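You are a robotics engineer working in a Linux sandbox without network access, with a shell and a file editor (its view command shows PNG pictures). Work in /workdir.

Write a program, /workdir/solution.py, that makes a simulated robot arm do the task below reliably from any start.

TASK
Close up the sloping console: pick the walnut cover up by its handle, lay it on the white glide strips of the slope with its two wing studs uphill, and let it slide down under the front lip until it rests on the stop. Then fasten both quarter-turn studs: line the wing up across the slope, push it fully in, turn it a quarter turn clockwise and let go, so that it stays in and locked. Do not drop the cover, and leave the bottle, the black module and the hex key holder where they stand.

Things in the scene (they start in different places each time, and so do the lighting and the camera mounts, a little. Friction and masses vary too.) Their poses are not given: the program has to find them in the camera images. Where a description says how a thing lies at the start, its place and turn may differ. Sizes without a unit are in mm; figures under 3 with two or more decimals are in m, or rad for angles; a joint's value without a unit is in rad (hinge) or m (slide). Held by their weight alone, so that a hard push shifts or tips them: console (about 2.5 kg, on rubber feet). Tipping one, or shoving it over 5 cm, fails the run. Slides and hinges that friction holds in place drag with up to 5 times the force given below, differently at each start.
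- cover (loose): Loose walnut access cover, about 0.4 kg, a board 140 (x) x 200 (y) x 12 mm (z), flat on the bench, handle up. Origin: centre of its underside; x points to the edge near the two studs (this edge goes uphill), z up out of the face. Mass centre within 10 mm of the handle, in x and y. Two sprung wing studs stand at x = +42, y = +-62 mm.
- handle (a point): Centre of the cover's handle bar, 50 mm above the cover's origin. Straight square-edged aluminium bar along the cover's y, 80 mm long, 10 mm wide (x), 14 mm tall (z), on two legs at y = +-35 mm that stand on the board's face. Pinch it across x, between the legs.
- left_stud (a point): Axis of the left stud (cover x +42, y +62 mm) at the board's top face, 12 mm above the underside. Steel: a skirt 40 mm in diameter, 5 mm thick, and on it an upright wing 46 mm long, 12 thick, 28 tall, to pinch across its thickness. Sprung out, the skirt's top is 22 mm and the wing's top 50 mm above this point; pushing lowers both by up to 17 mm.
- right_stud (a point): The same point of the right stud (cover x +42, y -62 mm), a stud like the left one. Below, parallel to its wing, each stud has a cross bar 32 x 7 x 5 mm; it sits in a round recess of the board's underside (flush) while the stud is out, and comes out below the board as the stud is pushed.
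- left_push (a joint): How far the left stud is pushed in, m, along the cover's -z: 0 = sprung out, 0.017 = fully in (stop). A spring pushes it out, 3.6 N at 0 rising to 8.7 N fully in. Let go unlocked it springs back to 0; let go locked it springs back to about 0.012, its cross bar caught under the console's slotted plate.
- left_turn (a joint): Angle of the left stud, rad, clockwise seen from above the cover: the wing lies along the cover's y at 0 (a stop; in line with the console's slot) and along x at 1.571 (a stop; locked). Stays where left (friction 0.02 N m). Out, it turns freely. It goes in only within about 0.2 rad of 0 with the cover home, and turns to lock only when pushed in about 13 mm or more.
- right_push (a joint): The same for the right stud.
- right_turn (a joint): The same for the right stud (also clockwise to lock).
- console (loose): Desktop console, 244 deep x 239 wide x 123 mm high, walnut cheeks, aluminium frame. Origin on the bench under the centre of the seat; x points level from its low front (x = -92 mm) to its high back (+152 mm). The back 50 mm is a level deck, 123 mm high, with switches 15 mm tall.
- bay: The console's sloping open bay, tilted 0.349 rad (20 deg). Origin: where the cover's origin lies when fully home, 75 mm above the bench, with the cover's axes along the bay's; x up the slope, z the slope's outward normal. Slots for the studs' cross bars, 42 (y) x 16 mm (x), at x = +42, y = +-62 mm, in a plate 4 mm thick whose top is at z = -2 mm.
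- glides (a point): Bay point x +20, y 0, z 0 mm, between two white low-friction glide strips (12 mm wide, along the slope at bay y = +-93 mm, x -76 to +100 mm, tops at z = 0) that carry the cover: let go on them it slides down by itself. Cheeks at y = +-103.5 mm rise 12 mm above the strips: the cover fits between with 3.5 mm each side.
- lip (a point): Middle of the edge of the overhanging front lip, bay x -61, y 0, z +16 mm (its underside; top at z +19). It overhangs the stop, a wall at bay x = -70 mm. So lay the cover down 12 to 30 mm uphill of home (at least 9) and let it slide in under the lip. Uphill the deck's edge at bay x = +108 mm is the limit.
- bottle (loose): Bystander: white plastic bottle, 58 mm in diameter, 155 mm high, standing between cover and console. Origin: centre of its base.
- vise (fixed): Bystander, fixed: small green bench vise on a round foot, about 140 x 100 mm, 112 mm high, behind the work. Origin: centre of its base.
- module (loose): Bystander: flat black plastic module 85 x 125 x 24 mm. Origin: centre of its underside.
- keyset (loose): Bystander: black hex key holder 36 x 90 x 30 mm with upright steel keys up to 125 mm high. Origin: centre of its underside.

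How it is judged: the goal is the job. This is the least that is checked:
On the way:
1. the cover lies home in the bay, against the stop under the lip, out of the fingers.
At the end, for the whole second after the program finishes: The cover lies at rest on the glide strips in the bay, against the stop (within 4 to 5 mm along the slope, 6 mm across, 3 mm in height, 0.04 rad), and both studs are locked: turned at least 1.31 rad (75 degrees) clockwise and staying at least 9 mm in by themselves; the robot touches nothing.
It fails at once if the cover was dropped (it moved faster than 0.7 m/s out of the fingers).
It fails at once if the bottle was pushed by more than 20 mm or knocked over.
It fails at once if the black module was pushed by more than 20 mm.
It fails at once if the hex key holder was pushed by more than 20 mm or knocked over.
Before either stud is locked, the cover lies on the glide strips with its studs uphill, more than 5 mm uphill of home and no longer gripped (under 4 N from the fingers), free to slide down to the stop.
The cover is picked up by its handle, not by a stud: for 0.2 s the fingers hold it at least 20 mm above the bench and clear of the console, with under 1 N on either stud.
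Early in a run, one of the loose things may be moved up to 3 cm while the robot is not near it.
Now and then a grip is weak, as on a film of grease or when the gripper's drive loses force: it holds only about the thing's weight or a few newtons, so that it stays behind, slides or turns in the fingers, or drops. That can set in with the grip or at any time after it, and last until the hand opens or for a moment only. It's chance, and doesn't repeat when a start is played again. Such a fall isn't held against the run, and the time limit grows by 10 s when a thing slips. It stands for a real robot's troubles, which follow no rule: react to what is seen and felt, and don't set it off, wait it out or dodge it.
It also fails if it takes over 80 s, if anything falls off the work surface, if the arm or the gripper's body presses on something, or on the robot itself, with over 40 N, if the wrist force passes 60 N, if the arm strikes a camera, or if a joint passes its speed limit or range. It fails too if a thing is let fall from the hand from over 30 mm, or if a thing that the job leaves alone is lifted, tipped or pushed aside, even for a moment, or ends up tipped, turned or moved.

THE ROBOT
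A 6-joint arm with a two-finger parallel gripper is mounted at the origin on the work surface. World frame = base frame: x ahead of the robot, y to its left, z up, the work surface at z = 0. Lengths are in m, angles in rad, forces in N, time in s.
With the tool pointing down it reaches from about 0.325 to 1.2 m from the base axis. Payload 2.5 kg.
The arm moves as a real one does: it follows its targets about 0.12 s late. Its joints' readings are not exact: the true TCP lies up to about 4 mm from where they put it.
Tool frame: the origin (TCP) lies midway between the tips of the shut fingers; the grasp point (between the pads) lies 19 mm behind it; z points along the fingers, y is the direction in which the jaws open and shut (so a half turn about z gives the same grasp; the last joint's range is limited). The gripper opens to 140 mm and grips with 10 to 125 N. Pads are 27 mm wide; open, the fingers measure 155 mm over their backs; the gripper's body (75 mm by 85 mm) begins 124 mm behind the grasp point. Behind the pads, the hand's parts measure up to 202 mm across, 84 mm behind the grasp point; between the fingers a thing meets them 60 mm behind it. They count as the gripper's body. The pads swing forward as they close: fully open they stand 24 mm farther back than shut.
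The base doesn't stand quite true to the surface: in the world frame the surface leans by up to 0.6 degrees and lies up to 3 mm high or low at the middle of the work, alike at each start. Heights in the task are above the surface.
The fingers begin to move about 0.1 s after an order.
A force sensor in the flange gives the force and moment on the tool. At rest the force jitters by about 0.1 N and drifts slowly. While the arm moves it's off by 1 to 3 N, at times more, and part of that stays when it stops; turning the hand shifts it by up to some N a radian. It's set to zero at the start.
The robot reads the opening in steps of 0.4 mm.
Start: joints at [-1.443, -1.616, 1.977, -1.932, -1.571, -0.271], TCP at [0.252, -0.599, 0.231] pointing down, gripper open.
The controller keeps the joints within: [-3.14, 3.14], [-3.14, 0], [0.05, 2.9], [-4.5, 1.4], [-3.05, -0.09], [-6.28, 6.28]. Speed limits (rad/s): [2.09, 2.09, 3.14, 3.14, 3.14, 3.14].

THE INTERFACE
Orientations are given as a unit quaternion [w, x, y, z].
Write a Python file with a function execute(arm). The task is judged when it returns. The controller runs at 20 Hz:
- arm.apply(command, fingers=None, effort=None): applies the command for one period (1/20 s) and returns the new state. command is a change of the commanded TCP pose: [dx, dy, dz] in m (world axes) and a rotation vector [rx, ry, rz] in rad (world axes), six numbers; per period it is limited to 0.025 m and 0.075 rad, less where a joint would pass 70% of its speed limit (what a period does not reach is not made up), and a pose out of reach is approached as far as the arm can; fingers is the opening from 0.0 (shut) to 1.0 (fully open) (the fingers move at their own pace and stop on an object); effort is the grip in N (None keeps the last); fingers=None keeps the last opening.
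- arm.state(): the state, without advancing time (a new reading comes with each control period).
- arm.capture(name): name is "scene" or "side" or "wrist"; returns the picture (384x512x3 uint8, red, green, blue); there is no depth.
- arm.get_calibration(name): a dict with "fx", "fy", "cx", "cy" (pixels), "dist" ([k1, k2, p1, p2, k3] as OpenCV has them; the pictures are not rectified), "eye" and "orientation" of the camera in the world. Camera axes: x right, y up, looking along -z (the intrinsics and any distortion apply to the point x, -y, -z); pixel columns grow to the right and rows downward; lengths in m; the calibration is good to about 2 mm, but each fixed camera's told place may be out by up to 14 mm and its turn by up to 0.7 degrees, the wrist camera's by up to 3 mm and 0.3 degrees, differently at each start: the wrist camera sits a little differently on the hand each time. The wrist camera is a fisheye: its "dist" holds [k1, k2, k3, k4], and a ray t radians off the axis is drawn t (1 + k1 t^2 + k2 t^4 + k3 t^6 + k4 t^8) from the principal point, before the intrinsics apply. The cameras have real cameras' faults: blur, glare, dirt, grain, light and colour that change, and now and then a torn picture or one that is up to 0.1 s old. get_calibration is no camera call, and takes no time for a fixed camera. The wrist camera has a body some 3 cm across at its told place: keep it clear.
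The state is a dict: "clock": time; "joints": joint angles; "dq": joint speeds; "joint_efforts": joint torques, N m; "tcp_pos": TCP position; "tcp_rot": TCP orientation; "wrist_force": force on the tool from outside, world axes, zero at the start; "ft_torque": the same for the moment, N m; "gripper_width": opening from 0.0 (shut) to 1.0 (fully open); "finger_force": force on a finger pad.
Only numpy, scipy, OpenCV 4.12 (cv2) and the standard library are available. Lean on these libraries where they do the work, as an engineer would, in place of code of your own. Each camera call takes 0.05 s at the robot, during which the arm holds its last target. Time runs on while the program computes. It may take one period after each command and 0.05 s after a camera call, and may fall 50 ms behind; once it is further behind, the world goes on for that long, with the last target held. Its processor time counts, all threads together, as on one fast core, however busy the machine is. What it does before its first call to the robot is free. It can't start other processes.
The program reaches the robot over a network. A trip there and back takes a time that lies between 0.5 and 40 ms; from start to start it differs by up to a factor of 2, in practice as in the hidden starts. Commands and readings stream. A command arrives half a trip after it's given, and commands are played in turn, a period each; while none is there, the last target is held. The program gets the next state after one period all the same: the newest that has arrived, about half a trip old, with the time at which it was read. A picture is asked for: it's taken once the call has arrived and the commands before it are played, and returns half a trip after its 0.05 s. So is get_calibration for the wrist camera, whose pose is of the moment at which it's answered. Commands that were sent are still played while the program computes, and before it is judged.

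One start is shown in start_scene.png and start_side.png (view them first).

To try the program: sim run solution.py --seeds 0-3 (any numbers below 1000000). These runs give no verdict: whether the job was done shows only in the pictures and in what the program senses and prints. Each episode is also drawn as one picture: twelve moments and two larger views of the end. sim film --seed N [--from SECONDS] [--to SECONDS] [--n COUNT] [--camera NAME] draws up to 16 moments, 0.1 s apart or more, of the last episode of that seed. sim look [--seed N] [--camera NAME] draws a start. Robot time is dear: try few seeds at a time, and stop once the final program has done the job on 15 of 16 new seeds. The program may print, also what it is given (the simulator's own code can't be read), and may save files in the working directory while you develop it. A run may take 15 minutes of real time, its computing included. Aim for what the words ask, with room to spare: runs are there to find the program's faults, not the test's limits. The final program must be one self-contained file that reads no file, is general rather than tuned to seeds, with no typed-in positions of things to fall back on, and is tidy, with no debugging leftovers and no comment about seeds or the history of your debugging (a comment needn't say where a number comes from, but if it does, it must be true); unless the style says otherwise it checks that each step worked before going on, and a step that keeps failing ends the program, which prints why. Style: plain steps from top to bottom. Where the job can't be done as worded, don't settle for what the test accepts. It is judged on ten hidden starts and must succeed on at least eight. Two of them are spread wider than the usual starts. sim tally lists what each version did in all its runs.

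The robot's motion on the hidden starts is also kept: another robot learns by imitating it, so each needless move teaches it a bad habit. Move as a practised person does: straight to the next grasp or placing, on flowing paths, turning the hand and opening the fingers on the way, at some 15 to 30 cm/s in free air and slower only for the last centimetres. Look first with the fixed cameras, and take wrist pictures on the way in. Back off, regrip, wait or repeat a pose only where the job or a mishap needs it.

View /workdir/start_scene.png

View /workdir/start_side.png

```bash
cd /workdir; ls -la; sim --help; sim run --help; sim look --help; sim film --help; nproc; python3 -c "import cv2,scipy,numpy;print(cv2.__version__,scipy.__version__,numpy.__version__)"; pip list 2>/dev/null
```

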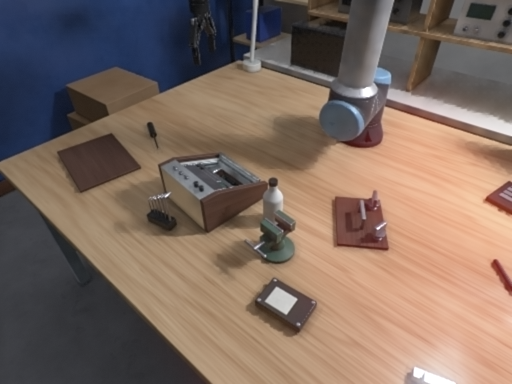

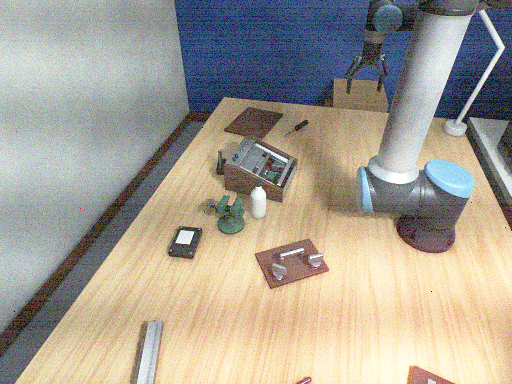

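```text
total 700
drwxr-xr-x  3 agent agent   4096 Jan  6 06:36 .
drwxr-xr-x 23 root  root    4096 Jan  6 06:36 ..
drwxr-xr-x  2 agent agent   4096 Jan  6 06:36 pics
-rw-r--r--  1 agent agent 236329 Jan  1  1970 start_scene.png
-rw-r--r--  1 agent agent 465716 Jan  1  1970 start_side.png
usage: sim [-h] {run,look,film,tally} ...

positional arguments:
  {run,look,film,tally}

options:
  -h, --help            show this help message and exit
usage: sim run [-h] [--seeds SEEDS] [--film] program

positional arguments:
  program

options:
  -h, --help     show this help message and exit
  --seeds SEEDS
  --film
usage: sim look [-h] [--seed SEED] [--camera CAMERA]

options:
  -h, --help       show this help message and exit
  --seed SEED
  --camera CAMERA
usage: sim film [-h] [--seed SEED] [--from START] [--to STOP] [--n N]
                [--camera CAMERA]

options:
  -h, --help       show this help message and exit
  --seed SEED
  --from START
  --to STOP
  --n N
  --camera CAMERA
4
4.12.0 1.16.1 2.3.5
```

```bash
cd /workdir; ls pics; mkdir -p d; cat > grab.py <<'E'
import numpy as np, cv2, pickle, time, os
def execute(arm):
    s=arm.state()
    out={'state':s}
    for n in ['scene','side','wrist']:
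        out[n]=[arm.capture(n) for i in range(3)]
        out[n+'_cal']=arm.get_calibration(n)
        print(n,out[n+'_cal'])
    print(s, arm.state())
    k=0
    while os.path.exists(f'd/g{k}.pkl'): k+=1
    pickle.dump(out,open(f'd/g{k}.pkl','wb'))
    print(k, os.getcwd())
E
sim run grab.py --seeds 0-1; ls d pics; sim tally
```

```text
seed 0: ran (1.82 s)
  peaks (forces smoothed over 0.04 s; joint_speed as a share of its limit): {'wrist_N': 0.04, 'joint_speed': 0.0}
  printed:
    scene {'fx': 350.6773333333333, 'fy': 350.6773333333333, 'cx': 255.5, 'cy': 191.5, 'dist': array([-0.05,  0.06,  0.  ,  0.  ,  0.  ]), 'eye': array([1.17551249, 0.51420417, 0.77347039]), 'orientation': array([0.37051091, 0.16749994, 0.36995023, 0.83534559])}
    side {'fx': 340.168, 'fy': 340.168, 'cx': 253.92399999999998, 'cy': 190.672, 'dist': array([0., 0., 0., 0., 0.]), 'eye': array([0.38722387, 0.96277443, 0.85093105]), 'orientation': array([-0.11247825, -0.04536913,  0.43573626,  0.89186557])}
    wrist {'fx': 335.44000000000005, 'fy': 335.20000000000005, 'cx': 255.5, 'cy': 191.5, 'dist': array([-0.012,  0.   ,  0.   ,  0.   ]), 'eye': array([ 0.28820142, -0.66981824,  0.45512903]), 'orientation': array([-0.19670452,  0.02443309, -0.11680287,  0.9731739 ])}
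    {'clock': 0.0, 'joints': array([-1.44300192, -1.61630079,  1.97740322, -1.93189919, -1.57080005,
           -0.27100452]), 'dq': array([ 0.00114429, -0.00054202, -0.00108617, -0.00094047,  0.00010687,
           -0.0004461 ]), 'joint_efforts': array([ 1.14301432e-01, -4.02567465e+01, -4.45947751e+01, -4.29807815e+00,
           -1.80001759e-02,  1.65869423e-02]), 'tcp_pos': array([ 0.25239853, -0.59900783,  0.23121191]), 'tcp_rot': array([ 1.38503283e-06,  8.33160188e-01, -5.53031736e-01, -1.26512047e-06]), 'wrist_force': array([0., 0., 0.]), 'ft_torque': array([-3.49251385e-05, -4.91407856e-04,  2.97257723e-04]), 'finger_force': 0.0, 'gripper_width': 0.9990714285714284} {'clock': 0.5167, 'joints': array([-1.44299829, -1.61629987,  1.97739779, -1.93189597, -1.57079817,
           -0.27100042]), 'dq': array([ 0.00089772,  0.00063993,  0.00033609, -0.00138341,  0.00111542,
            0.00031136]), 'joint_efforts': array([ 6.68173064e-02, -4.03651567e+01, -4.45925079e+01, -4.34495345e+00,
            1.68191737e-03, -3.62443506e-03]), 'tcp_pos': array([ 0.25240162, -0.59900875,  0.2312145 ]), 'tcp_rot': array([ 1.25375626e-06,  8.33160059e-01, -5.53031930e-01, -1.32383820e-07]), 'wrist_force': array([ 0.30803042, -0.18767934, -0.06436695]), 'ft_torque': array([-0.00378729,  0.00076341,  0.00403439]), 'finger_force': 0.0, 'gripper_width': 0.9990714285714284}
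    1 /workdir
seed 1: ran (1.84 s)
  peaks (forces smoothed over 0.04 s; joint_speed as a share of its limit): {'wrist_N': 0.04, 'joint_speed': 0.0}
  printed:
    scene {'fx': 350.6773333333333, 'fy': 350.6773333333333, 'cx': 255.5, 'cy': 191.5, 'dist': array([-0.05,  0.06,  0.  ,  0.  ,  0.  ]), 'eye': array([1.18200133, 0.49481986, 0.72759524]), 'orientation': array([0.38250301, 0.17166797, 0.37200413, 0.82815124])}
    side {'fx': 340.168, 'fy': 340.168, 'cx': 253.92399999999998, 'cy': 190.672, 'dist': array([0., 0., 0., 0., 0.]), 'eye': array([0.38693551, 0.97637428, 0.86621892]), 'orientation': array([-0.09028338, -0.05366494,  0.43396189,  0.89478828])}
    wrist {'fx': 335.44000000000005, 'fy': 335.20000000000005, 'cx': 255.5, 'cy': 191.5, 'dist': array([-0.012,  0.   ,  0.   ,  0.   ]), 'eye': array([ 0.28820137, -0.66981826,  0.45512882]), 'orientation': array([-0.1967046 ,  0.0244331 , -0.11680285,  0.97317389])}
    {'clock': 0.0, 'joints': array([-1.44299975, -1.61629881,  1.97740019, -1.93190135, -1.57079944,
           -0.27099878]), 'dq': array([-9.03382233e-05,  3.28305261e-04, -8.22846727e-04, -2.71722513e-04,
            3.54245911e-03,  1.11172336e-03]), 'joint_efforts': array([ 1.23278735e-01, -4.03110322e+01, -4.45742857e+01, -4.29193023e+00,
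            2.77461607e-02,  3.85788787e-02]), 'tcp_pos': array([ 0.25240037, -0.59900981,  0.2312129 ]), 'tcp_rot': array([ 2.39237973e-06,  8.33159201e-01, -5.53033223e-01,  1.26907170e-08]), 'wrist_force': array([0., 0., 0.]), 'ft_torque': array([0.0056957 , 0.00379691, 0.0021462 ]), 'finger_force': 0.0, 'gripper_width': 0.9990714285714284} {'clock': 0.5417, 'joints': array([-1.44299751, -1.61630259,  1.97740045, -1.93190002, -1.57079943,
           -0.27099922]), 'dq': array([ 0.00120918, -0.00063487, -0.00024819,  0.0003395 ,  0.00174278,
           -0.00111681]), 'joint_efforts': array([ 8.70710536e-02, -4.04144489e+01, -4.46153617e+01, -4.27353582e+00,
           -2.70180407e-02, -2.31232162e-02]), 'tcp_pos': array([ 0.25240161, -0.59900844,  0.23121495]), 'tcp_rot': array([ 3.22229133e-06,  8.33159943e-01, -5.53032105e-01,  7.39531529e-07]), 'wrist_force': array([ 0.1428209 ,  0.31340056, -0.03837761]), 'ft_torque': array([-0.00177358,  0.00431481, -0.00292858]), 'finger_force': 0.0, 'gripper_width': 0.9990714285714284}
    0 /workdir
2 run
d:
g0.pkl
g1.pkl

pics:
version 1, grab.py: 2 runs, on seeds 0-1; peak wrist force 0 N, highest fall 0 mm, largest shift of a thing to be left alone 0 mm
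The program as it stands hasn't run.
```

```bash
cd /workdir; rm d/*; cat > grab.py <<'E'
import numpy as np, cv2, pickle, time, os
def execute(arm):
    s=arm.state()
    out={'state':s}
    for n in ['scene','side','wrist']:
        out[n]=[arm.capture(n) for i in range(3)]
        out[n+'_cal']=arm.get_calibration(n)
    k='%d'%(out['scene_cal']['eye'][0]*1e7)
    pickle.dump(out,open(f'd/g{k}.pkl','wb'))
    print('KEY',k)
E
sim run grab.py --seeds 0-15 > log.txt; python3 - <<'E'
import re,os
t=open('log.txt').read()
for s,k in re.findall(r'seed (\d+):.*?KEY (\d+)',t,re.S): os.rename(f'd/g{k}.pkl',f'd/s{s}.pkl')
import pickle,cv2,numpy as np
for n in ['scene','side']:
  for j in range(2):
    ims=[pickle.load(open(f'd/s{s}.pkl','rb'))[n][0][:,:,::-1] for s in range(j*8,j*8+8)]
    ims.append(pickle.load(open(f'd/s{j}.pkl','rb'))['wrist'][0][:,:,::-1])
    cv2.imwrite(f'm_{n}{j}.png',np.vstack([np.hstack(ims[i:i+3]) for i in (0,3,6)]))
E
ls d pics; tail -5 log.txt
```

```text
d:
s0.pkl
s1.pkl
s10.pkl
s11.pkl
s12.pkl
s13.pkl
s14.pkl
s15.pkl
s2.pkl
s3.pkl
s4.pkl
s5.pkl
s6.pkl
s7.pkl
s8.pkl
s9.pkl

pics:
seed 15: ran (1.82 s)
  peaks (forces smoothed over 0.04 s; joint_speed as a share of its limit): {'wrist_N': 0.04, 'joint_speed': 0.0}
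  printed:
    KEY 11750016
16 run
```

View /workdir/m_scene0.png

View /workdir/m_side0.png

View /workdir/m_scene1.png

View /workdir/m_side1.png

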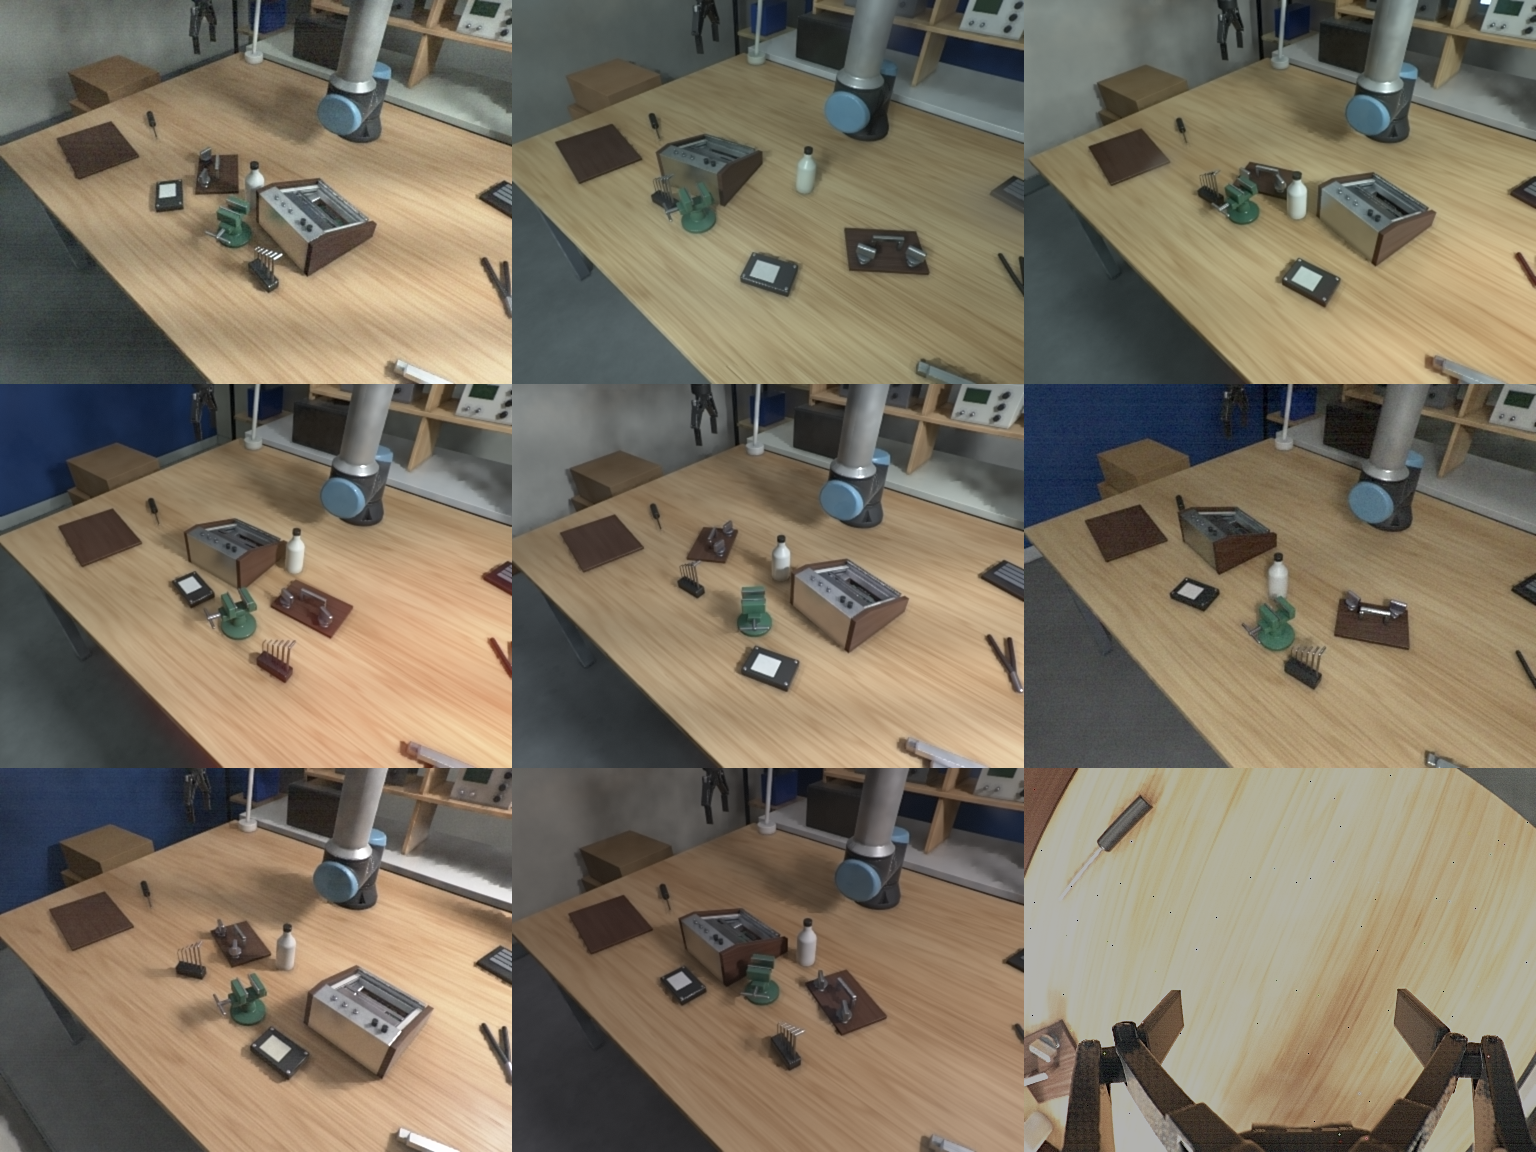

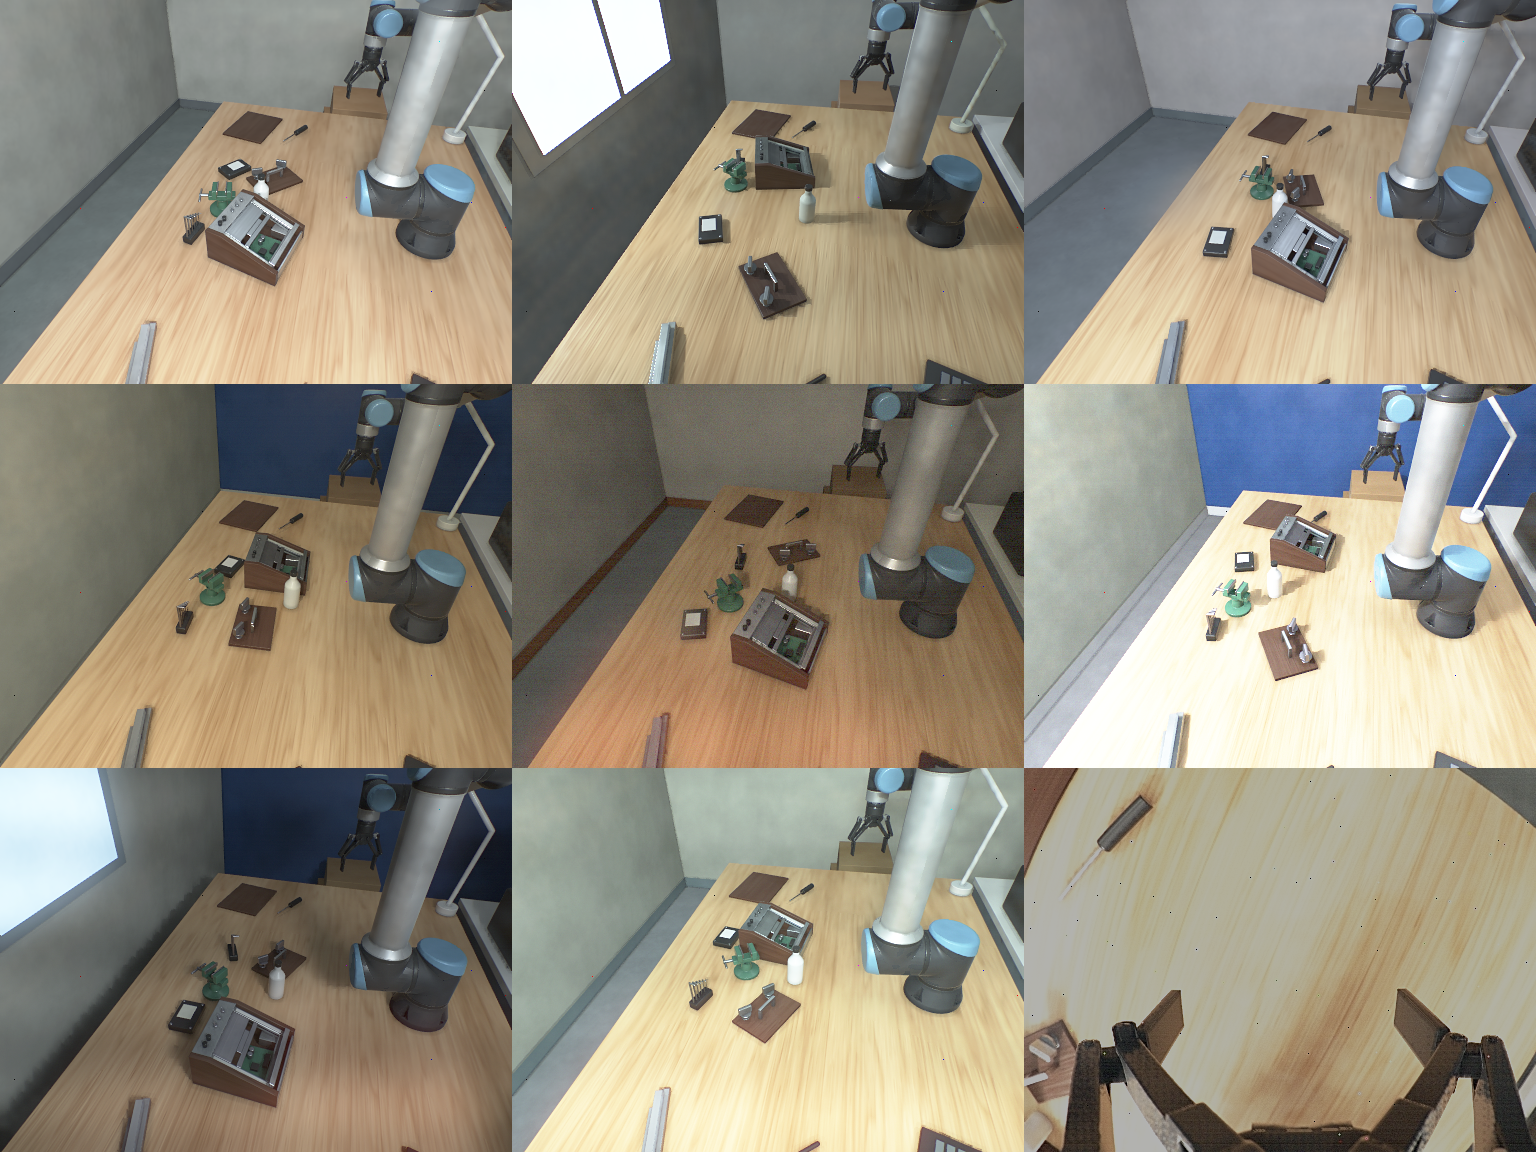

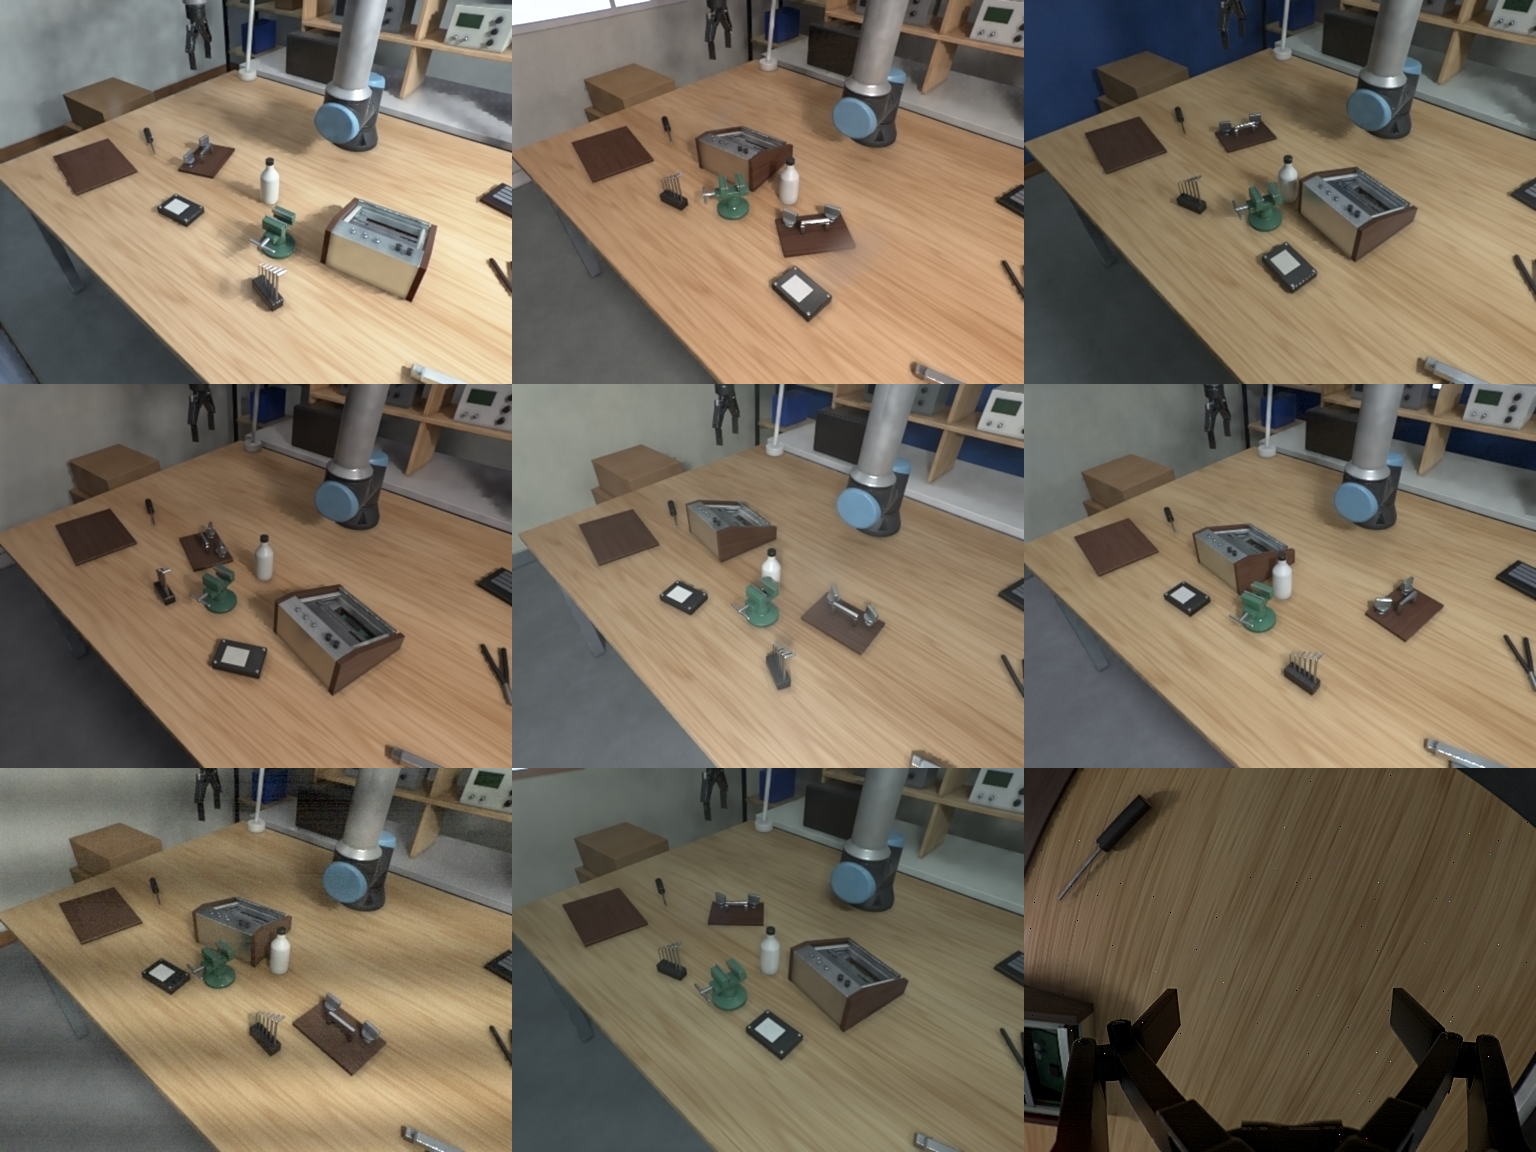

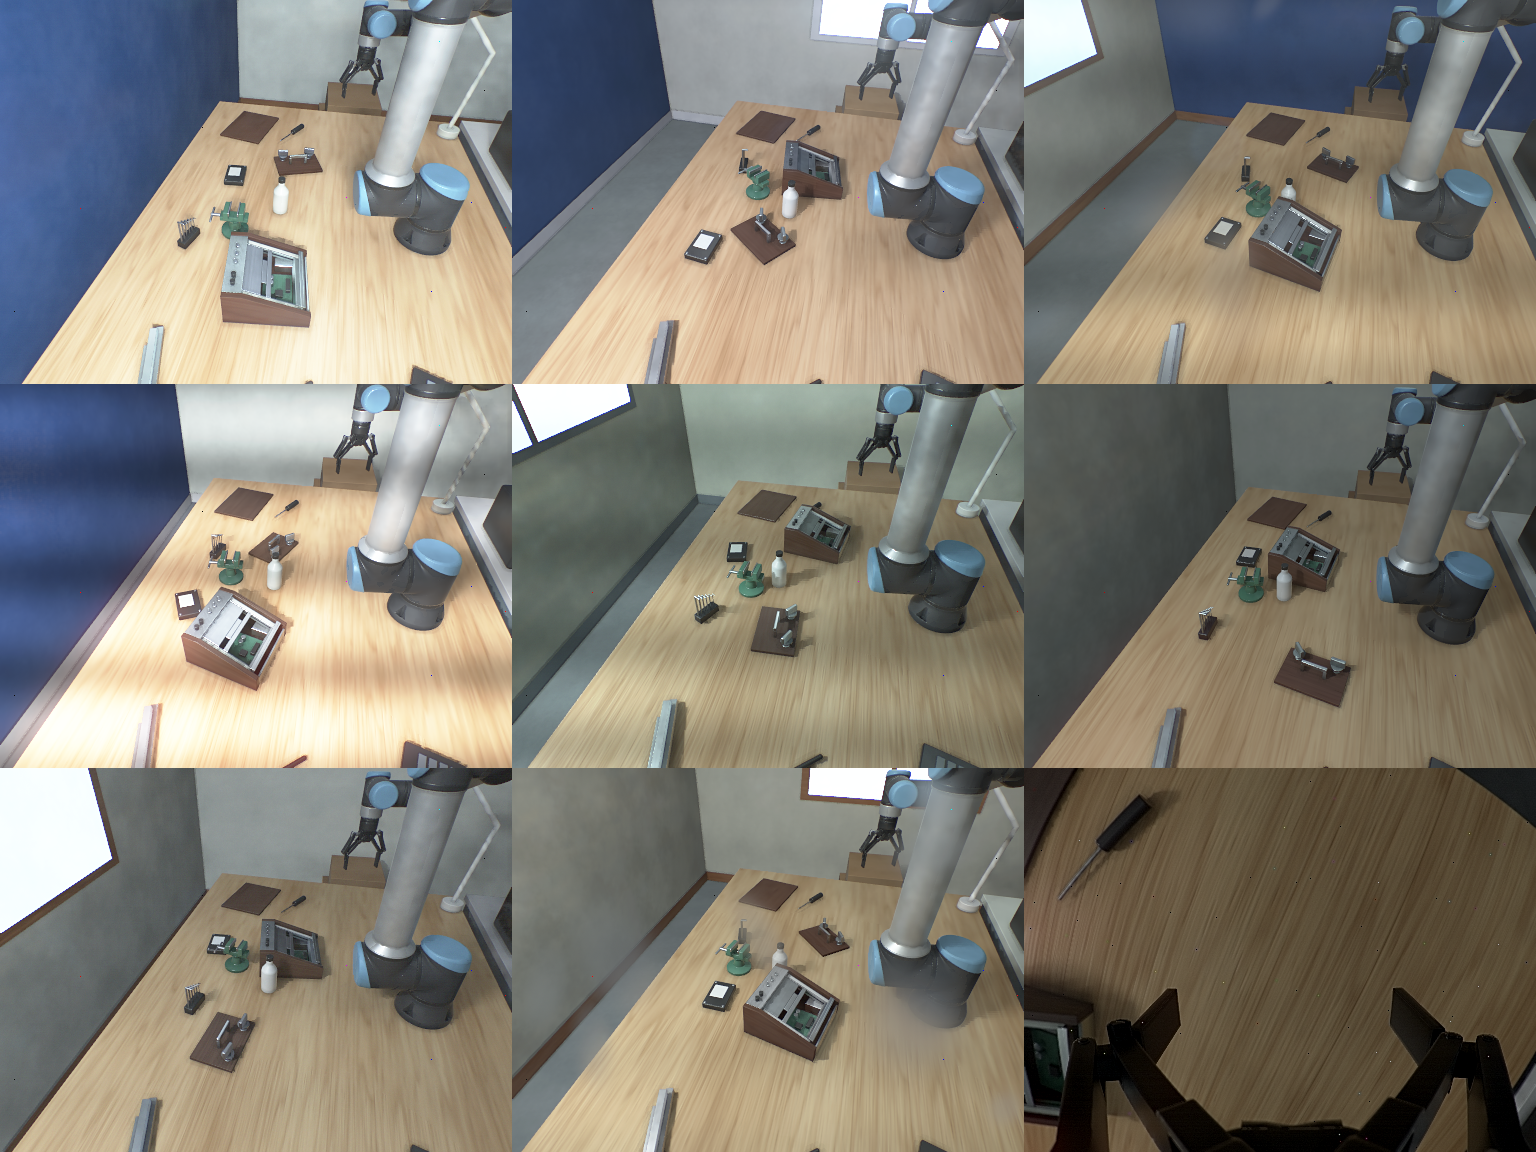

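```bash
cd /workdir; cat > u.py <<'E'
import numpy as np, cv2, pickle
from scipy.spatial.transform import Rotation as Rot
def q2R(q): return Rot.from_quat(q,scalar_first=True).as_matrix()
def proj(c,P):
    p=(P-c['eye'])@q2R(c['orientation'])*[1,-1,-1]
    x=p[...,:2]/p[...,2:]; r2=(x**2).sum(-1,keepdims=True); d=c['dist']
    if len(d)==4:
        r=np.sqrt(r2)+1e-12;t=np.arctan(r); x=x*t*(1+d[0]*t*t)/r
    else: x=x*(1+d[0]*r2+d[1]*r2*r2)
    return x*[c['fx'],c['fy']]+[c['cx'],c['cy']]
def load(s): return pickle.load(open(f'd/s{s}.pkl','rb'))
E
python3 - <<'E'
from u import *
d=load(0); R=q2R(d['state']['tcp_rot']);c=d['wrist_cal']
print(R.T@(c['eye']-d['state']['tcp_pos']), R.T@q2R(c['orientation']))
X,Y=np.meshgrid(np.arange(0.1,1.05,.004),np.arange(-.8,.8,.004),indexing='ij')
rows=[]
for s in range(16):
    d=load(s); 
    uv=proj(d['side_cal'],np.stack([X,Y,0*X],-1)).astype('f4'); a=cv2.remap(d['side'][0],uv,None,1)
    uv=proj(d['scene_cal'],np.stack([X,Y,0*X],-1)).astype('f4'); b=cv2.remap(d['scene'][0],uv,None,1)
    rows.append((a//2+b//2)[:,:,::-1])
cv2.imwrite('a.png',np.vstack([np.hstack(rows[i:i+4]) for i in range(0,16,4)]))
a=cv2.resize(load(8)['side'][0][200:340,190:330,::-1],None,fx=6,fy=6,interpolation=2)
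b=cv2.resize(load(6)['scene'][0][180:320,295:435,::-1],None,fx=6,fy=6,interpolation=2)
cv2.imwrite('b.png',np.hstack([a,b]))
E
```

View /workdir/a.png

View /workdir/b.png

```text
[ 0.07915634 -0.00549602 -0.22391719] [[ 2.73286856e-04  9.71521681e-01  2.36950520e-01]
 [ 9.99998682e-01  1.13683801e-04 -1.61946373e-03]
 [-1.60028156e-03  2.36950651e-01 -9.71520369e-01]]
```

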